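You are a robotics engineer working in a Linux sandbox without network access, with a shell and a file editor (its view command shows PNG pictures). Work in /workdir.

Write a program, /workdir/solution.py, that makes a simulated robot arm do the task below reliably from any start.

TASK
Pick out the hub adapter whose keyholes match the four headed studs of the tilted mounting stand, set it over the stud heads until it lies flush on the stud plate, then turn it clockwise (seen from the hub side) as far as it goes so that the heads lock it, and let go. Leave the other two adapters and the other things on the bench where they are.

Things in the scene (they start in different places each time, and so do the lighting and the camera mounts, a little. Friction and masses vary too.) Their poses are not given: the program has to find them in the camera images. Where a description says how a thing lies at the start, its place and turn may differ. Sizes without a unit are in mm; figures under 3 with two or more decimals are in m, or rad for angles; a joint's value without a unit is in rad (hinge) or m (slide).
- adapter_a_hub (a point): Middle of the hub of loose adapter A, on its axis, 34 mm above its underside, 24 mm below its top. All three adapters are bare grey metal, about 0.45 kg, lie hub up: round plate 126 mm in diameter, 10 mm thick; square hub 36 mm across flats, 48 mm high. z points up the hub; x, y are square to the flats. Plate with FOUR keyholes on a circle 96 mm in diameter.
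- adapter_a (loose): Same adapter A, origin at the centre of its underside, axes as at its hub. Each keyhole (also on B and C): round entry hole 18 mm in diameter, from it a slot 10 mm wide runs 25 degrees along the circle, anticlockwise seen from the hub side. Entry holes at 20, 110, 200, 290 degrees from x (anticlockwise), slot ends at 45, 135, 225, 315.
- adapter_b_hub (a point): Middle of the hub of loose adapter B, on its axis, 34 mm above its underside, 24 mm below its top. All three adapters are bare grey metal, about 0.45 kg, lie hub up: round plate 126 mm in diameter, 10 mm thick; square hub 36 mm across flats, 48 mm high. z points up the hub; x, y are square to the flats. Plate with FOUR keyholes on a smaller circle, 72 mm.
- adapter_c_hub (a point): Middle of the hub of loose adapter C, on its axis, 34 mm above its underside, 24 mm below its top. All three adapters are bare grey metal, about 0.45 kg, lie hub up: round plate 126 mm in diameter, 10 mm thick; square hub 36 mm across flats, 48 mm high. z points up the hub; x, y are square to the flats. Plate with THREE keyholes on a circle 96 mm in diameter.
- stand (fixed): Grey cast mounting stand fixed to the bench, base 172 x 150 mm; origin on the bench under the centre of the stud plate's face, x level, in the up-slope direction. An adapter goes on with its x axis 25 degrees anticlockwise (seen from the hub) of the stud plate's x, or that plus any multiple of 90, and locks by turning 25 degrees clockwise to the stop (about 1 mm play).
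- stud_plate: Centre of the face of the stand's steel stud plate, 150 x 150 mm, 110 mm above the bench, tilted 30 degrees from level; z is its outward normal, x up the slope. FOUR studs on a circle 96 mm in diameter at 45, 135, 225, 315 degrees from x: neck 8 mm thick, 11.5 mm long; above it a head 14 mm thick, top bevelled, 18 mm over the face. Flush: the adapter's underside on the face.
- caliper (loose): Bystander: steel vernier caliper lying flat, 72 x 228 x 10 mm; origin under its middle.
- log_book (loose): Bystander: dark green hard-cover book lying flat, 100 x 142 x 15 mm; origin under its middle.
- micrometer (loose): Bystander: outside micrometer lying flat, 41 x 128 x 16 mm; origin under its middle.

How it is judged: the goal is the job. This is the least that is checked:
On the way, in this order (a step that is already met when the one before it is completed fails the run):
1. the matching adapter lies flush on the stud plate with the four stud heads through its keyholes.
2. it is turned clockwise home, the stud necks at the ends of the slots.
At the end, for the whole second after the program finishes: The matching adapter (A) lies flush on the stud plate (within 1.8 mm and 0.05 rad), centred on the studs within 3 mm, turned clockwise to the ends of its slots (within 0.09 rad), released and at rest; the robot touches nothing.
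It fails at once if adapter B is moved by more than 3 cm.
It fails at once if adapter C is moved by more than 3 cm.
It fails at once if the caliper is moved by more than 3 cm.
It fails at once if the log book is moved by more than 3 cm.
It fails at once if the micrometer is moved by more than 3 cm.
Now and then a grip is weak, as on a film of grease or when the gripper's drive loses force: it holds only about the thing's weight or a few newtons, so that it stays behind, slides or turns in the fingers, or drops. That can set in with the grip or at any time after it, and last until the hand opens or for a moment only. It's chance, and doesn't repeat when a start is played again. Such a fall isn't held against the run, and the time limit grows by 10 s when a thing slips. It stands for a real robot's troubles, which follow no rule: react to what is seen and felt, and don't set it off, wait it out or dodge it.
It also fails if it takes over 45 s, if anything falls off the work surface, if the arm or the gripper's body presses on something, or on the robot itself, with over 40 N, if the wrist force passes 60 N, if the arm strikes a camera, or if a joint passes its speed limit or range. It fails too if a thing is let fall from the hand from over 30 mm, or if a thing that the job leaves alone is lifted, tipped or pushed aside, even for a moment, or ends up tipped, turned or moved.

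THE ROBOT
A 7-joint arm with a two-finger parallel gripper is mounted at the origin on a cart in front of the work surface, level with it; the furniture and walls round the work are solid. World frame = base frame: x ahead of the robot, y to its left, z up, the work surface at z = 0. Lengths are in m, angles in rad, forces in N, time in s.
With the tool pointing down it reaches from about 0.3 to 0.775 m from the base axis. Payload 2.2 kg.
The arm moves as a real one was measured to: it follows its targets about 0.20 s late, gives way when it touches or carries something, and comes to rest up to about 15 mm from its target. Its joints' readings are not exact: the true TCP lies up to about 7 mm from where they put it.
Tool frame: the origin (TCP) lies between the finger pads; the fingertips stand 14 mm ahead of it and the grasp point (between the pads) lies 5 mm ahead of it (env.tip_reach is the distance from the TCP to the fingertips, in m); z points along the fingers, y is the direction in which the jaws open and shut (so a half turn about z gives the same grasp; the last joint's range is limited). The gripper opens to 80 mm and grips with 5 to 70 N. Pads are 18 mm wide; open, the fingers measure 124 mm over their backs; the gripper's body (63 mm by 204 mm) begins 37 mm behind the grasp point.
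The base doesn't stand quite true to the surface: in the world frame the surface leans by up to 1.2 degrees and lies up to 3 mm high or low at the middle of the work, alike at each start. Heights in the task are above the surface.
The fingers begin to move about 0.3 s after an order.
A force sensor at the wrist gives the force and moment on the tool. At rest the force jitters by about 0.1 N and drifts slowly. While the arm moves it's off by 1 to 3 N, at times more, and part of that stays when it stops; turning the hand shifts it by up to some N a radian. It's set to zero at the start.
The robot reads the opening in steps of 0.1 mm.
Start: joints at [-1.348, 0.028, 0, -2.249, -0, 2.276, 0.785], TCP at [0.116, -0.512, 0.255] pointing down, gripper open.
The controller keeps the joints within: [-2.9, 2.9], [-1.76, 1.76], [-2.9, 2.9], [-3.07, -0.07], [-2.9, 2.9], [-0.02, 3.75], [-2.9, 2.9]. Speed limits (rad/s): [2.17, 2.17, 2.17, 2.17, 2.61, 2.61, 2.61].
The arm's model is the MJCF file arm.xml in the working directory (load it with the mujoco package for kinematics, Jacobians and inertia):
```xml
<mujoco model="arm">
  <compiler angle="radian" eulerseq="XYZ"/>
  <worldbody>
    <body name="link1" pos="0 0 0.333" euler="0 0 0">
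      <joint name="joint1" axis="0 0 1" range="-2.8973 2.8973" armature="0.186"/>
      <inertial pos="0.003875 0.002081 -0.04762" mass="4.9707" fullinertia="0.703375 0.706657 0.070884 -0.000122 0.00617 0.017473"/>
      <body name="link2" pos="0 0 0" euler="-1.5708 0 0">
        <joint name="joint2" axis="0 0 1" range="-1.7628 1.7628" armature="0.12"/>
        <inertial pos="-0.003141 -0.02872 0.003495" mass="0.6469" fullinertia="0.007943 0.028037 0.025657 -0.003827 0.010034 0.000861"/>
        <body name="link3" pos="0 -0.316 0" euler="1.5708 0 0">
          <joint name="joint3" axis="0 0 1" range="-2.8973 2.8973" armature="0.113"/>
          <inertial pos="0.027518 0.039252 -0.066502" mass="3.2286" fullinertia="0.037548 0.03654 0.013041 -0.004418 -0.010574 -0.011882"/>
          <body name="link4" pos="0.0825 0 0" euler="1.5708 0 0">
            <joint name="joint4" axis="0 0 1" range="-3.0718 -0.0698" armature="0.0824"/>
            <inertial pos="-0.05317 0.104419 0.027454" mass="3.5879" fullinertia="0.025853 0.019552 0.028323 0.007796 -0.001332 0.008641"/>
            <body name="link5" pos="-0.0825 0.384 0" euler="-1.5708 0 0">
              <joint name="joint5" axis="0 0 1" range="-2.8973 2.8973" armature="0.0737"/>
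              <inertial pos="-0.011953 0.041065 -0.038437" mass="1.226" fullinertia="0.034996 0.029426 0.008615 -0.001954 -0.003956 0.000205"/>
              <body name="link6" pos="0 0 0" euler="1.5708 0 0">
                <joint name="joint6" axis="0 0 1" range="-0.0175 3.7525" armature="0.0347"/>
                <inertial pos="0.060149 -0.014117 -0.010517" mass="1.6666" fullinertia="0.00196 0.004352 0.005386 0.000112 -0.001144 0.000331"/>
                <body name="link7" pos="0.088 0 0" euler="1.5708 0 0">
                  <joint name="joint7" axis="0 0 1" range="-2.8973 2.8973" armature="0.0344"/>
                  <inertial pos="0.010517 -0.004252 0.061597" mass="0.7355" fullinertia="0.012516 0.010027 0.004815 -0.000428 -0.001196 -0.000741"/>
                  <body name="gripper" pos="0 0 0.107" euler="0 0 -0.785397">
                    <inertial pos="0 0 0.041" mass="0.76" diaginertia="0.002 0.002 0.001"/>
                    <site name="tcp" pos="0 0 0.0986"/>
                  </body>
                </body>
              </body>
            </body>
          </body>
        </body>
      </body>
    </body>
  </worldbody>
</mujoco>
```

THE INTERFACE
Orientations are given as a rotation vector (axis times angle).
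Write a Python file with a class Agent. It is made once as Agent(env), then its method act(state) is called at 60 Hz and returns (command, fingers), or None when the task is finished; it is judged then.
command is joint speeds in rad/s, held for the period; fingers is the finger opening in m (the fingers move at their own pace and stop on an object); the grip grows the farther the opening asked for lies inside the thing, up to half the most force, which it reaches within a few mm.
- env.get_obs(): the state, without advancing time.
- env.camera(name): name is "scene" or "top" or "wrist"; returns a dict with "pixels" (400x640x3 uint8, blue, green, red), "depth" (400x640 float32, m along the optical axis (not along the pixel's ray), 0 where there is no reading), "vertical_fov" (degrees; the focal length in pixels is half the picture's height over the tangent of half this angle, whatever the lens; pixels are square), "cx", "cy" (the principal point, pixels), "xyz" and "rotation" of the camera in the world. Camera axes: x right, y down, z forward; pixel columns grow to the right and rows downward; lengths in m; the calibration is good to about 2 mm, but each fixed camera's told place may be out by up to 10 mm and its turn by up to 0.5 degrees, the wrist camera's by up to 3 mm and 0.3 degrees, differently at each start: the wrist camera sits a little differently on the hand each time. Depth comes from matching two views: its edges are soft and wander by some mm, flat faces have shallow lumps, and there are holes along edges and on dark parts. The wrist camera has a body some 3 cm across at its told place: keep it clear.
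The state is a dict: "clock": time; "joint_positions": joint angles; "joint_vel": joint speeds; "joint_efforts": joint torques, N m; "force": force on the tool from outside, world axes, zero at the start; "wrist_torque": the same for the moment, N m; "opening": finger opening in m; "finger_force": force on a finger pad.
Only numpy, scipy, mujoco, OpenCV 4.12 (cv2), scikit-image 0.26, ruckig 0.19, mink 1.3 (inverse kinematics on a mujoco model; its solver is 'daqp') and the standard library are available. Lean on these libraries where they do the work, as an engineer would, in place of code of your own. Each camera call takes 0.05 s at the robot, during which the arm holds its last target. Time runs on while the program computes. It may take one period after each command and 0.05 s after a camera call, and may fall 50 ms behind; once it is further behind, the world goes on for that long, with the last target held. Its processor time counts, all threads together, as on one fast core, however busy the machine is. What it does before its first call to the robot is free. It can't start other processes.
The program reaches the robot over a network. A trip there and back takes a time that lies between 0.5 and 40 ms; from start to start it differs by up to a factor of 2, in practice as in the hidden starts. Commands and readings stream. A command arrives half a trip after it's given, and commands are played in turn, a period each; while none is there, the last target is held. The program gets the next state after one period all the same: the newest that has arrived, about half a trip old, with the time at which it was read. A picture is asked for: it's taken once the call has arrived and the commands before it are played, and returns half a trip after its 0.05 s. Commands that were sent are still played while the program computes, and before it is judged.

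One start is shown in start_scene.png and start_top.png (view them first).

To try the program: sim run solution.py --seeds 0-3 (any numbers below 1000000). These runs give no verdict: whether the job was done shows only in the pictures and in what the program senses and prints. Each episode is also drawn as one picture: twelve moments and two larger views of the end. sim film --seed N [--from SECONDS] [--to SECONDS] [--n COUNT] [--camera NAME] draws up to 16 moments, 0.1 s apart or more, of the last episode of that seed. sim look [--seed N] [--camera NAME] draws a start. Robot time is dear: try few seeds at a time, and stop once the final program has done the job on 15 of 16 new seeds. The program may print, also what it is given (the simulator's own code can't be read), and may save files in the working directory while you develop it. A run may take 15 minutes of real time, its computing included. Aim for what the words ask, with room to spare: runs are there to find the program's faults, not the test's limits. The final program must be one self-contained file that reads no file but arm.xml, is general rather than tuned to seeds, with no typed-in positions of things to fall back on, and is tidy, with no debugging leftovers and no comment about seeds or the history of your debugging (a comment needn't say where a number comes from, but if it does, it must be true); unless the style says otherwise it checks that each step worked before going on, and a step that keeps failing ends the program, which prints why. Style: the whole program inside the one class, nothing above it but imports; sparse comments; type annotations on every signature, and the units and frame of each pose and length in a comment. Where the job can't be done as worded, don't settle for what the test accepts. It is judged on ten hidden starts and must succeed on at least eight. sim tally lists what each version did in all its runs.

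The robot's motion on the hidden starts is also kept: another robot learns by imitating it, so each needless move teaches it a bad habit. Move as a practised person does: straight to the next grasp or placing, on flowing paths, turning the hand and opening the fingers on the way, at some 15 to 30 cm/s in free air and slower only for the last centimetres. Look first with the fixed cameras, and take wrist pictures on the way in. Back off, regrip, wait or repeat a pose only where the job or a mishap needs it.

View /workdir/start_scene.png

View /workdir/start_top.png

```bash
cd /workdir; ls -la; sim --help; sim run --help; sim look --help; sim film --help; nproc; python -V
```

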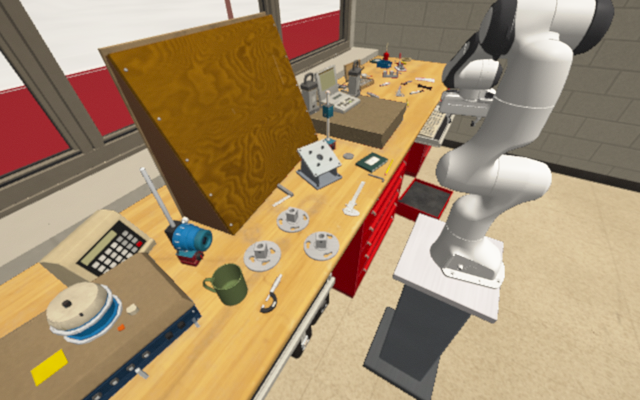

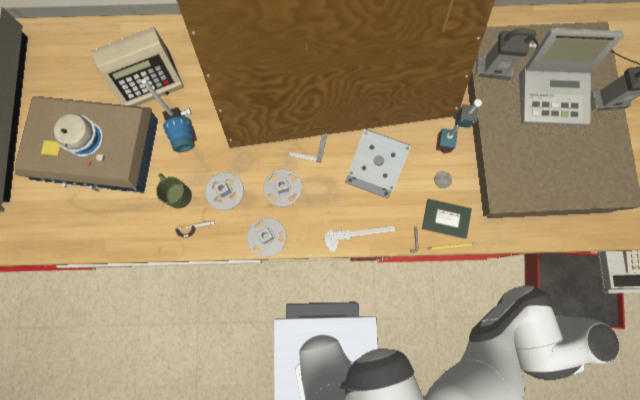

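```text
total 724
drwxr-xr-x  3 agent agent   4096 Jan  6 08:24 .
drwxr-xr-x 23 root  root    4096 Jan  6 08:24 ..
-rw-r--r--  1 agent agent   2541 Jan  1  1970 arm.xml
drwxr-xr-x  2 agent agent   4096 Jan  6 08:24 pics
-rw-r--r--  1 agent agent 373586 Jan  1  1970 start_scene.png
-rw-r--r--  1 agent agent 345107 Jan  1  1970 start_top.png
usage: sim [-h] {run,look,film,tally} ...

positional arguments:
  {run,look,film,tally}

options:
  -h, --help            show this help message and exit
usage: sim run [-h] [--seeds SEEDS] [--film] program

positional arguments:
  program

options:
  -h, --help     show this help message and exit
  --seeds SEEDS
  --film
usage: sim look [-h] [--seed SEED] [--camera CAMERA]

options:
  -h, --help       show this help message and exit
  --seed SEED
  --camera CAMERA
usage: sim film [-h] [--seed SEED] [--from START] [--to STOP] [--n N]
                [--camera CAMERA]

options:
  -h, --help       show this help message and exit
  --seed SEED
  --from START
  --to STOP
  --n N
  --camera CAMERA
4
Python 3.13.15
```

```bash
cd /workdir; for s in 1 2 3; do sim look --seed $s --camera top; done; sim look --seed 1 --camera wrist; sim look --seed 1; ls pics; sim tally
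```

```text
picture: /workdir/pics/look_1.png
picture: /workdir/pics/look_2.png
picture: /workdir/pics/look_3.png
picture: /workdir/pics/look_4.png
picture: /workdir/pics/look_5.png
look_1.png
look_2.png
look_3.png
look_4.png
look_5.png
no runs yet
```

```bash
cd /workdir; python -c "
import cv2,numpy as np
im=[cv2.imread(f'pics/look_{i}.png') for i in range(1,6)]
print([i.shape for i in im])
im=[cv2.resize(i,(640,400)) for i in im]
im.append(im[-1]*0)
cv2.imwrite('m.png',np.vstack([np.hstack(im[i:i+2]) for i in (0,2,4)]))"
```

View /workdir/m.png

```text
[(400, 640, 3), (400, 640, 3), (400, 640, 3), (400, 640, 3), (400, 640, 3)]
```

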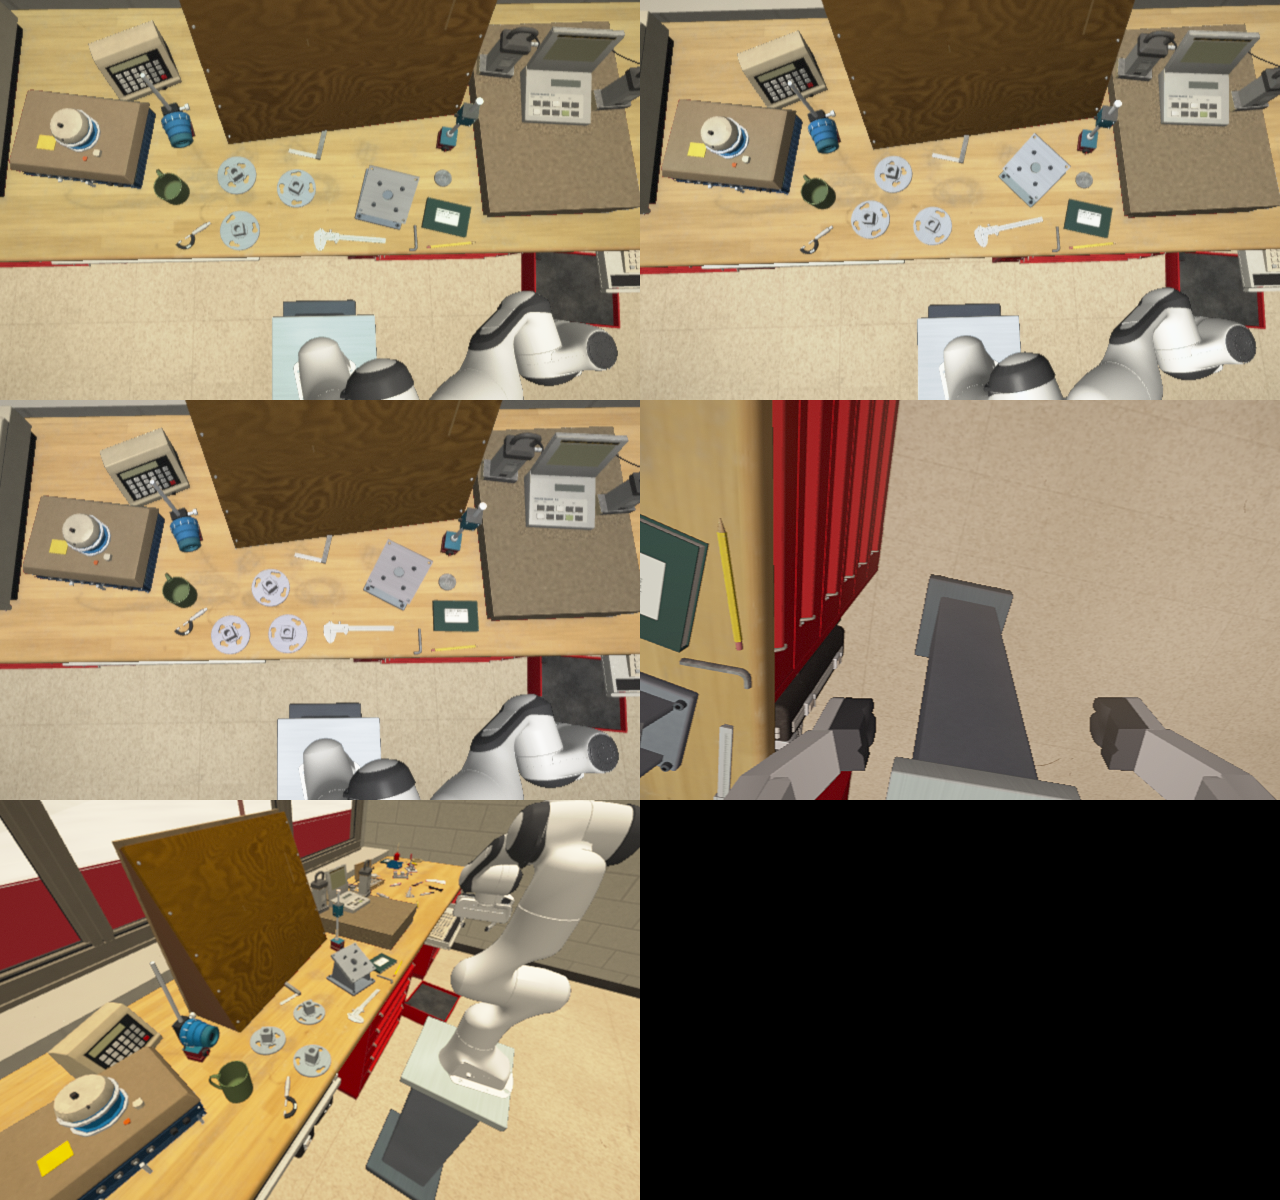

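```bash
cd /workdir; mkdir -p d; cat > dump.py <<'E'
import numpy as np, pickle, time, os
class Agent:
    def __init__(s, env):
        s.env=env
        print([a for a in dir(env) if not a.startswith('_')], env.tip_reach)
    def act(s, st):
        d={n:s.env.camera(n) for n in ('top','scene','wrist')}
        d['st']=st
        print(st)
        for n in ('top','scene','wrist'): print(n,{k:v for k,v in d[n].items() if k not in('pixels','depth')})
        pickle.dump(d,open(f'/workdir/d/start_{time.time_ns()}.pk','wb'))
        return None
E
sim run dump.py --seeds 0-5; ls d
```

```text
seed 0: ran (1.46 s)
  peaks (forces smoothed over 0.04 s; joint_speed as a share of its limit): {'wrist_N': 0.04, 'joint_speed': 0.0}
  printed:
    ['MotionError', 'camera', 'get_obs', 'tip_reach'] 0.0136
    {'clock': 0.0, 'joint_positions': array([-1.34811365e+00,  2.69218848e-02,  1.25950444e-04, -2.24973707e+00,
           -2.97824533e-08,  2.27610188e+00,  7.85425791e-01]), 'joint_vel': array([-8.81760292e-04,  9.60167937e-05, -5.11757334e-04, -6.91884068e-06,
            4.19155162e-04,  1.11371080e-03,  2.55690587e-04]), 'joint_efforts': array([  0.23340278, -29.05736818,   0.31841565,  20.96374467,
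             0.47309196,   2.28125055,   0.0965575 ]), 'force': array([0., 0., 0.]), 'wrist_torque': array([-0.00218841, -0.00141554, -0.00329171]), 'finger_force': 0.0, 'opening': 0.08053500000000001}
    top {'vertical_fov': 49.568685432310836, 'cx': 314.47599539718266, 'cy': 204.85987893362025, 'xyz': array([0.25640358, 0.05028415, 1.38381155]), 'rotation': array([-2.11239507,  2.12724969, -0.2128318 ])}
    scene {'vertical_fov': 74.0, 'cx': 320.94213482859556, 'cy': 195.07478273797528, 'xyz': array([0.10414319, 0.66988418, 0.74255075]), 'rotation': array([-0.66401491,  2.59146204, -1.18079679])}
    wrist {'vertical_fov': 65.41392136629685, 'cx': 314.9719518692053, 'cy': 196.51626940026475, 'xyz': array([ 0.14561453, -0.58807778,  0.33248293]), 'rotation': array([ 0.33896719, -3.02568858, -0.5823401 ])}
seed 1: ran (1.46 s)
  peaks (forces smoothed over 0.04 s; joint_speed as a share of its limit): {'wrist_N': 0.04, 'joint_speed': 0.0}
  printed:
    ['MotionError', 'camera', 'get_obs', 'tip_reach'] 0.0136
    {'clock': 0.0, 'joint_positions': array([-1.34809720e+00,  2.69369644e-02,  1.03003491e-04, -2.24975344e+00,
            4.61834884e-06,  2.27614540e+00,  7.85393268e-01]), 'joint_vel': array([-0.00075557,  0.00041649,  0.00113462,  0.00073961,  0.00052748,
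            0.00045869,  0.00050292]), 'joint_efforts': array([  0.23977087, -29.00998354,   0.34119518,  21.02015079,
             0.5153016 ,   2.29944957,   0.09581558]), 'force': array([0., 0., 0.]), 'wrist_torque': array([ 0.00324829, -0.00743195,  0.00219882]), 'finger_force': 0.0, 'opening': 0.08053500000000001}
    top {'vertical_fov': 49.568685432310836, 'cx': 314.47599539718266, 'cy': 204.85987893362025, 'xyz': array([0.25116215, 0.04108631, 1.37622069]), 'rotation': array([-2.11356801,  2.15320691, -0.18932662])}
    scene {'vertical_fov': 74.0, 'cx': 320.94213482859556, 'cy': 195.07478273797528, 'xyz': array([0.12203303, 0.68943456, 0.7411794 ]), 'rotation': array([-0.74188004,  2.56338405, -1.17035104])}
    wrist {'vertical_fov': 65.41392136629685, 'cx': 314.9719518692053, 'cy': 196.51626940026475, 'xyz': array([ 0.1456168 , -0.58807747,  0.33248265]), 'rotation': array([ 0.33896719, -3.02568858, -0.5823401 ])}
seed 2: ran (1.46 s)
  peaks (forces smoothed over 0.04 s; joint_speed as a share of its limit): {'wrist_N': 0.04, 'joint_speed': 0.0}
  printed:
    ['MotionError', 'camera', 'get_obs', 'tip_reach'] 0.0136
    {'clock': 0.0, 'joint_positions': array([-1.34807505e+00,  2.69375276e-02,  1.13586217e-04, -2.24973860e+00,
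           -1.32835107e-05,  2.27615860e+00,  7.85404234e-01]), 'joint_vel': array([ 5.19106170e-04,  7.60791941e-04,  7.20053662e-04, -6.36026617e-04,
            4.20949616e-04,  1.83832578e-05,  2.36169849e-04]), 'joint_efforts': array([  0.23254794, -29.05347727,   0.27037508,  20.96322782,
             0.48607349,   2.28446648,   0.04530352]), 'force': array([0., 0., 0.]), 'wrist_torque': array([ 0.00081807,  0.00426793, -0.00232448]), 'finger_force': 0.0, 'opening': 0.08053500000000001}
    top {'vertical_fov': 49.568685432310836, 'cx': 314.47599539718266, 'cy': 204.85987893362025, 'xyz': array([0.24124965, 0.03172407, 1.40967299]), 'rotation': array([-2.08562239,  2.14979277, -0.20074751])}
    scene {'vertical_fov': 74.0, 'cx': 320.94213482859556, 'cy': 195.07478273797528, 'xyz': array([0.09823947, 0.67281761, 0.74722527]), 'rotation': array([-0.73078219,  2.57829983, -1.17285525])}
    wrist {'vertical_fov': 65.41392136629685, 'cx': 314.9719518692053, 'cy': 196.51626940026475, 'xyz': array([ 0.14561987, -0.58807599,  0.33248213]), 'rotation': array([ 0.33896719, -3.02568858, -0.5823401 ])}
seed 3: ran (1.46 s)
  peaks (forces smoothed over 0.04 s; joint_speed as a share of its limit): {'wrist_N': 0.04, 'joint_speed': 0.0}
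  printed:
    ['MotionError', 'camera', 'get_obs', 'tip_reach'] 0.0136
    {'clock': 0.0, 'joint_positions': array([-1.34809101e+00,  2.69345669e-02,  9.71517820e-05, -2.24974047e+00,
            2.67640611e-05,  2.27613673e+00,  7.85409422e-01]), 'joint_vel': array([ 6.86652604e-05,  9.31102714e-04,  3.26166309e-05, -4.35107850e-04,
            2.87396695e-06, -7.21381381e-04,  1.23636302e-04]), 'joint_efforts': array([  0.28065571, -29.03324239,   0.29511408,  20.91995366,
             0.48484158,   2.31196972,   0.10570496]), 'force': array([0., 0., 0.]), 'wrist_torque': array([-0.00216188, -0.0030054 , -0.00459579]), 'finger_force': 0.0, 'opening': 0.08053500000000001}
    top {'vertical_fov': 49.568685432310836, 'cx': 314.47599539718266, 'cy': 204.85987893362025, 'xyz': array([0.25597905, 0.03153346, 1.40360993]), 'rotation': array([-2.11484313,  2.14080034, -0.19170233])}
    scene {'vertical_fov': 74.0, 'cx': 320.94213482859556, 'cy': 195.07478273797528, 'xyz': array([0.10913553, 0.68540723, 0.75164985]), 'rotation': array([-0.76458893,  2.5700124 , -1.18583559])}
    wrist {'vertical_fov': 65.41392136629685, 'cx': 314.9719518692053, 'cy': 196.51626940026475, 'xyz': array([ 0.14561623, -0.58807784,  0.33248276]), 'rotation': array([ 0.33896719, -3.02568858, -0.5823401 ])}
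seed 4: ran (1.46 s)
  peaks (forces smoothed over 0.04 s; joint_speed as a share of its limit): {'wrist_N': 0.04, 'joint_speed': 0.0}
  printed:
    ['MotionError', 'camera', 'get_obs', 'tip_reach'] 0.0136
    {'clock': 0.0, 'joint_positions': array([-1.34809332e+00,  2.69376571e-02,  1.08939809e-04, -2.24972728e+00,
            8.05070397e-06,  2.27613561e+00,  7.85373716e-01]), 'joint_vel': array([-2.68322793e-04,  7.01979581e-05, -1.93254220e-04,  1.96598678e-04,
            3.33836390e-04, -3.69184860e-04,  1.21398893e-04]), 'joint_efforts': array([  0.24955275, -29.09182589,   0.2777982 ,  20.97191761,
             0.46328571,   2.3468474 ,   0.03382459]), 'force': array([0., 0., 0.]), 'wrist_torque': array([ 0.00853629, -0.00613112,  0.009167  ]), 'finger_force': 0.0, 'opening': 0.08053500000000001}
    top {'vertical_fov': 49.568685432310836, 'cx': 314.47599539718266, 'cy': 204.85987893362025, 'xyz': array([0.25381835, 0.03969166, 1.37097728]), 'rotation': array([-2.03605915,  2.19622968, -0.21501249])}
    scene {'vertical_fov': 74.0, 'cx': 320.94213482859556, 'cy': 195.07478273797528, 'xyz': array([0.11480702, 0.69569   , 0.76621479]), 'rotation': array([-0.73488542,  2.5854356 , -1.17838437])}
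    wrist {'vertical_fov': 65.41392136629685, 'cx': 314.9719518692053, 'cy': 196.51626940026475, 'xyz': array([ 0.14561668, -0.58807753,  0.33248267]), 'rotation': array([ 0.33896719, -3.02568858, -0.5823401 ])}
seed 5: ran (1.46 s)
  peaks (forces smoothed over 0.04 s; joint_speed as a share of its limit): {'wrist_N': 0.04, 'joint_speed': 0.0}
  printed:
    ['MotionError', 'camera', 'get_obs', 'tip_reach'] 0.0136
    {'clock': 0.0, 'joint_positions': array([-1.34808977e+00,  2.69202099e-02,  1.04661342e-04, -2.24976556e+00,
            1.11764559e-05,  2.27611494e+00,  7.85368732e-01]), 'joint_vel': array([-4.42081845e-04, -3.11530208e-04,  4.65323587e-04, -2.03709964e-05,
            3.83245411e-04, -1.28468762e-03, -3.78920307e-04]), 'joint_efforts': array([  0.26931676, -29.10333481,   0.32122697,  20.89814279,
             0.45473504,   2.27269858,   0.11589446]), 'force': array([0., 0., 0.]), 'wrist_torque': array([-0.00072141,  0.001931  ,  0.00309541]), 'finger_force': 0.0, 'opening': 0.08053500000000001}
    top {'vertical_fov': 49.568685432310836, 'cx': 314.47599539718266, 'cy': 204.85987893362025, 'xyz': array([0.22876572, 0.03860622, 1.40378759]), 'rotation': array([-2.07149627,  2.15619077, -0.22192767])}
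    scene {'vertical_fov': 74.0, 'cx': 320.94213482859556, 'cy': 195.07478273797528, 'xyz': array([0.1110699 , 0.7004464 , 0.74324038]), 'rotation': array([-0.73392051,  2.53517079, -1.21166952])}
    wrist {'vertical_fov': 65.41392136629685, 'cx': 314.9719518692053, 'cy': 196.51626940026475, 'xyz': array([ 0.14561845, -0.58807631,  0.33248232]), 'rotation': array([ 0.33896719, -3.02568858, -0.5823401 ])}
6 run
start_1799223908243971167.pk
start_1799223908480346748.pk
start_1799223908603543720.pk
start_1799223910032020674.pk
start_1799223914138739582.pk
start_1799223914259609444.pk
```

```bash
cd /workdir; i=0; for f in d/start_*; do mv $f d/s$i.pk; i=$((i+1)); done
cat > u.py <<'E'
import numpy as np,cv2,pickle,mujoco
from scipy.spatial.transform import Rotation as Ro
np.set_printoptions(precision=4,suppress=True,linewidth=160)
def cloud(c):
    f=200/np.tan(np.radians(c['vertical_fov'])/2);v,u=np.mgrid[:400,:640];z=c['depth']
    P=np.stack([(u-c['cx'])/f*z,(v-c['cy'])/f*z,z],-1)
    return P@Ro.from_rotvec(c['rotation']).as_matrix().T+c['xyz']
def ld(n): return pickle.load(open(f'/workdir/d/{n}.pk','rb'))
E
python -c "
from u import *
rows=[]
for s in (0,2):
  c=ld(f's{s}')['top'];P=cloud(c)
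  h=cv2.applyColorMap(np.clip((P[...,2]+.02)/.2*255,0,255).astype('u1'),cv2.COLORMAP_TURBO);h[c['depth']==0]=0
  for im in (c['pixels'],h): rows.append(cv2.resize(im[120:270,180:500],None,fx=3,fy=3,interpolation=cv2.INTER_CUBIC))
cv2.imwrite('m.png',np.vstack([np.hstack(rows[:2]),np.hstack(rows[2:])]))
d=ld('s0');m=mujoco.MjModel.from_xml_path('arm.xml');D=mujoco.MjData(m);D.qpos[:]=d['st']['joint_positions'];mujoco.mj_forward(m,D)
R=D.site_xmat[0].reshape(3,3);p=D.site_xpos[0];print(R,p)
w=d['wrist'];print(R.T@(w['xyz']-p),R.T@Ro.from_rotvec(w['rotation']).as_matrix())
# height map
g=np.zeros((500,900))-.05
for n in('top','scene'):
  c=d[n];P=cloud(c)[c['depth']>0];i=((1.2-P[:,0])*500).astype(int);j=((.9-P[:,1])*500).astype(int);k=(i>=0)&(i<500)&(j>=0)&(j<900)
  np.maximum.at(g,(i[k],j[k]),P[k,2])
h=cv2.applyColorMap(np.clip((g+.05)/.65*255,0,255).astype('u1'),cv2.COLORMAP_TURBO)
h[::50]=255;h[:,::50]=255
cv2.imwrite('m2.png',h)
"
```

View /workdir/m.png

View /workdir/m2.png

```text
[[ 0.221  -0.9753 -0.0001]
 [-0.9753 -0.221   0.0005]
 [-0.0005 -0.     -1.    ]] [ 0.1159 -0.5117  0.2547]
[ 0.081  -0.0121 -0.0778] [[ 0.0002 -0.9288 -0.3707]
 [ 1.      0.0003 -0.0002]
 [ 0.0003 -0.3707  0.9288]]
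```

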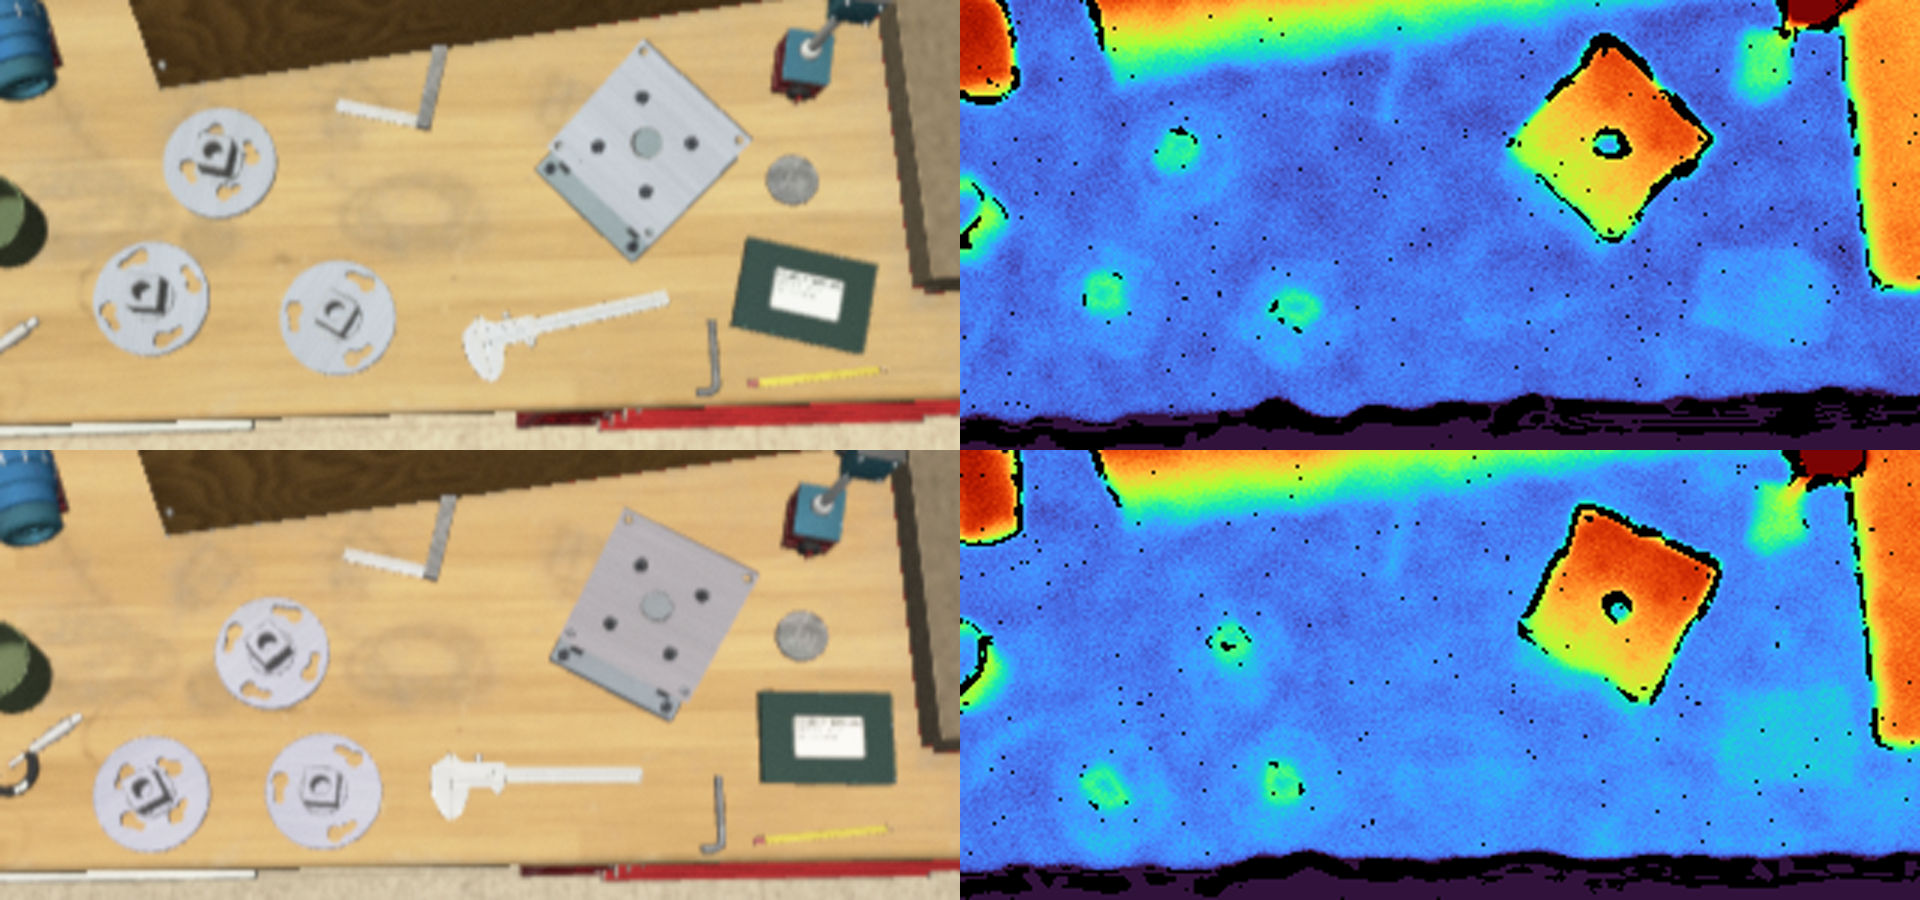

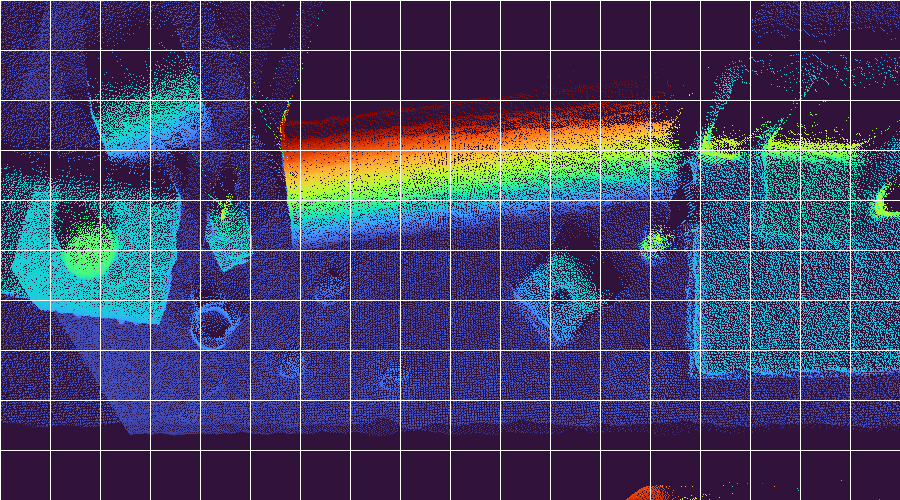

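```bash
cd /workdir; cat > coarse.py <<'E'
from u import *
import time
from scipy import ndimage as ni
def proj(c,P):
    f=200/np.tan(np.radians(c['vertical_fov'])/2)
    Q=(P-c['xyz'])@Ro.from_rotvec(c['rotation']).as_matrix()
    return Q[...,:2]/Q[...,2:]*f+[c['cx'],c['cy']]
def samp(im,uv): 
    uv=uv.astype('f4');return cv2.remap(im,uv[...,0],uv[...,1],cv2.INTER_LINEAR,borderMode=cv2.BORDER_REPLICATE)
def holes(x,y,n,r):
    a=(np.arctan2(y,x)-np.radians(20)+.6)%(2*np.pi/n)-.6;q=np.hypot(x,y)
    b=np.clip(a,0,np.radians(25))
    return np.minimum(np.hypot(q*np.cos(a)-r,q*np.sin(a))-.009,np.hypot(q*np.cos(a-b)-r,q*np.sin(a-b))-.005)
def coarse(c):
    P=cloud(c);im=c['pixels'].astype('f4');grey=(im[...,0]-im[...,2])/(im[...,0]+im[...,2]+20)
    rr=np.hypot(P[...,0],P[...,1]);near=(c['depth']>0)&(rr<.85)&(rr>.3)&(P[...,0]>.25)
    Q=P[near&(abs(P[...,2])<.04)][::5];A=np.c_[Q[:,:2],np.ones(len(Q))];k=np.ones(len(Q),bool)
    for t in(.015,.008,.006,.005): co=np.linalg.lstsq(A[k],Q[k,2],rcond=None)[0];k=abs(A@co-Q[:,2])<t
    H=P[...,2]-P[...,:2]@co[:2]-co[2]
    wood=np.median(grey[near&(abs(H)<.005)])
    g=np.clip((grey-wood)/(-wood),0,1).astype('f4')
    X,Y=np.meshgrid(np.arange(.25,.85,.003),np.arange(-.7,.7,.003),indexing='ij')
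    G=np.stack([X,Y,co[0]*X+co[1]*Y+co[2]+.008],-1);o=samp(g,proj(c,G))
    r=np.hypot(*np.mgrid[-26:27,-26:27])*.003
    K=(r<.063)/(r<.063).sum()-((r>.065)&(r<.076))/((r>.065)&(r<.076)).sum()
    S=cv2.filter2D(o,-1,K.astype('f4'))
    from skimage.feature import peak_local_max
    out=[]
    a,q=np.meshgrid(np.radians(np.arange(0,360,3)),np.arange(.028,.06,.002))
    for i,j in peak_local_max(S,min_distance=20,num_peaks=6,exclude_border=False):
        p=G[i,j];v=samp(g,proj(c,p+np.stack([q*np.cos(a),q*np.sin(a),0*q],-1)));v=v-v.mean(1,keepdims=True)
        sc=[]
        for n,R in((4,.048),(4,.036),(3,.048)):
            T=np.clip(holes(q*np.cos(a),q*np.sin(a),n,R)/.004+.5,0,1);T-=T.mean(1,keepdims=True)
            cc=np.fft.irfft(np.fft.rfft(v)*np.fft.rfft(T).conj()).sum(0)/np.linalg.norm(T)/np.linalg.norm(v)
            sc.append((cc.max(),cc.argmax()*3%(360/n)))
        out.append((p,S[i,j],np.array(sc)))
    lab,n=ni.label(ni.binary_opening(near&(H>.055)&(H<.165)&(g>.6),iterations=2));st=[]
    for l in range(1,n+1):
        Q=P[lab==l]
        if len(Q)<500: continue
        m=Q.mean(0);w,V=np.linalg.eigh(np.cov(Q.T));nz=V[:,0]*np.sign(V[2,0])
        st.append((m,np.sqrt(w),np.degrees(np.arccos(nz[2])),np.degrees(np.arctan2(-nz[1],-nz[0])),len(Q)))
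    return co,wood,out,st
if __name__=='__main__':
  for s in range(6):
    t=time.time();co,wood,out,st=coarse(ld(f's{s}')['top']);print(s,co,wood,time.time()-t)
    for p,S,sc in out: print('  ',p,round(S,2),sc.ravel())
    for x in st: print('  st',x)
E
python coarse.py
```

```text
0 [-0.0031  0.0012  0.0095] -0.24468085 0.10544180870056152
   [0.448  0.107  0.0162] 0.88 [ 0.0888 57.      0.0221  0.      0.9518 57.    ]
   [0.475  0.311  0.0164] 0.84 [ 0.9442 84.      0.1788 87.      0.0974 84.    ]
   [0.625  0.236  0.0158] 0.84 [ 0.1682 78.      0.8105 78.      0.0312 21.    ]
   [0.766  0.47   0.0157] 0.58 [  0.1851  78.       0.0516   3.       0.2207 105.    ]
   [ 0.46   -0.382   0.0156] 0.57 [ 0.218  48.      0.0034 69.      0.1092 15.    ]
   [ 0.571  -0.217   0.0155] 0.38 [ 0.1425 18.      0.      0.      0.0929 96.    ]
  st (array([ 0.6081, -0.2194,  0.1142]), array([0.0078, 0.0418, 0.0425]), np.float64(28.298051023507032), np.float64(-49.21146251665304), 2006)
1 [-0.0115  0.0035  0.0033] -0.26035503 0.06981086730957031
   [0.412  0.272  0.0075] 0.87 [ 0.0723 72.      0.0306 42.      0.9612  9.    ]
   [0.547  0.092  0.0053] 0.83 [ 0.9483 60.      0.1832 63.      0.1149 63.    ]
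   [0.595  0.284  0.0055] 0.82 [ 0.1771 36.      0.8578 36.      0.0366  6.    ]
   [0.751  0.482  0.0044] 0.58 [  0.1612  78.       0.0614   3.       0.2228 105.    ]
   [ 0.448  -0.37    0.0048] 0.56 [ 0.2611 48.      0.0052 63.      0.0674 72.    ]
   [ 0.265  -0.7     0.0058] 0.45 [ 0.1508 57.      0.0293 63.      0.255  57.    ]
  st (array([0.6951, 0.433 , 0.1392]), array([0.0151, 0.0187, 0.0229]), np.float64(59.15731801409049), np.float64(44.895118960226036), 572)
  st (array([ 0.5022, -0.1849,  0.1035]), array([0.0081, 0.0412, 0.0422]), np.float64(28.665613732061544), np.float64(-10.07616060654061), 2105)
2 [-0.0134 -0.0081  0.0211] -0.2580645 0.06483888626098633
   [0.415  0.116  0.0226] 0.87 [ 0.0965 57.      0.0255 27.      0.9428 54.    ]
   [0.415  0.302  0.0211] 0.87 [ 0.1665 27.      0.8898 27.      0.0253 90.    ]
   [0.568  0.173  0.0201] 0.84 [ 0.9453 39.      0.1954 39.      0.0761 99.    ]
   [0.754  0.458  0.0153] 0.58 [  0.175   78.       0.0519   3.       0.2365 105.    ]
   [ 0.466  -0.406   0.0262] 0.55 [ 0.244  63.      0.0125  6.      0.0557 87.    ]
   [0.565  0.464  0.0178] 0.38 [ 0.112  72.      0.0412 24.      0.1287  0.    ]
  st (array([0.7013, 0.4134, 0.146 ]), array([0.0165, 0.018 , 0.0238]), np.float64(66.94670068218569), np.float64(50.90938645441554), 551)
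  st (array([ 0.5892, -0.2295,  0.1224]), array([0.0093, 0.0415, 0.0426]), np.float64(30.232588776217977), np.float64(-28.495252218870018), 2141)
3 [-0.0085 -0.0026  0.0067] -0.26430517 0.07300782203674316
   [0.514  0.089  0.0101] 0.84 [0.187 6.    0.913 6.    0.029 6.   ]
   [0.637  0.2    0.0088] 0.83 [ 0.1126 81.      0.0258 21.      0.9173 21.    ]
   [0.478 0.239 0.01 ] 0.81 [  0.9087  48.       0.1833  48.       0.0857 105.    ]
   [0.766 0.467 0.007] 0.58 [  0.16    78.       0.0664   3.       0.2094 105.    ]
   [ 0.457  -0.385   0.0118] 0.56 [ 0.232  48.      0.0187 84.      0.053  75.    ]
   [ 0.271  -0.7     0.0142] 0.43 [ 0.0133 51.      0.0989 57.      0.1246 54.    ]
  st (array([ 0.5701, -0.1093,  0.1095]), array([0.0088, 0.0412, 0.0435]), np.float64(30.417141487318542), np.float64(-55.460933786282375), 2100)
4 [-0.006  -0.0027 -0.0006] -0.2231884 0.07514691352844238
   [0.472  0.125  0.0043] 0.88 [ 0.0774 63.      0.019   3.      0.9462  3.    ]
   [ 0.52   -0.025   0.0044] 0.84 [  0.1744  12.       0.8756  12.       0.0459 102.    ]
   [0.523  0.296  0.0035] 0.8 [ 0.8456 78.      0.1698 78.      0.1211 45.    ]
   [ 0.451  -0.385   0.0058] 0.58 [ 0.2023 51.      0.     54.      0.0712 18.    ]
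   [0.763  0.464  0.0016] 0.57 [  0.2045  78.       0.0361   3.       0.2312 105.    ]
   [ 0.583  -0.229   0.0045] 0.38 [  0.1517  24.       0.       0.       0.0999 102.    ]
  st (array([0.7022, 0.418 , 0.1316]), array([0.0134, 0.0181, 0.024 ]), np.float64(55.06719912239109), np.float64(27.17253659932543), 526)
  st (array([ 0.6203, -0.2277,  0.103 ]), array([0.0084, 0.0422, 0.0424]), np.float64(29.074588353139177), np.float64(-41.653474206335424), 2055)
5 [-0.0078 -0.0005  0.0028] -0.23626374 0.07491350173950195
   [0.43   0.341  0.0072] 0.89 [ 0.0798  0.      0.0266 30.      0.9458 90.    ]
   [0.601  0.278  0.0059] 0.84 [ 0.1512 18.      0.796  18.      0.0347 48.    ]
   [0.535  0.137  0.0065] 0.82 [  0.8844  54.       0.1841  57.       0.0714 114.    ]
   [ 0.445  -0.376   0.0075] 0.58 [ 0.2386 48.      0.0002 51.      0.1034 72.    ]
   [0.751  0.47   0.0047] 0.58 [  0.1561  75.       0.0589   3.       0.2382 105.    ]
   [ 0.259  -0.7     0.0091] 0.53 [ 0.108  54.      0.062  54.      0.2172 54.    ]
  st (array([0.6993, 0.4235, 0.1325]), array([0.0139, 0.0199, 0.0248]), np.float64(69.30774824556113), np.float64(55.95413701363284), 588)
  st (array([ 0.5554, -0.073 ,  0.1055]), array([0.0084, 0.0416, 0.0427]), np.float64(30.13713197272379), np.float64(-47.061817841419014), 2113)
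```

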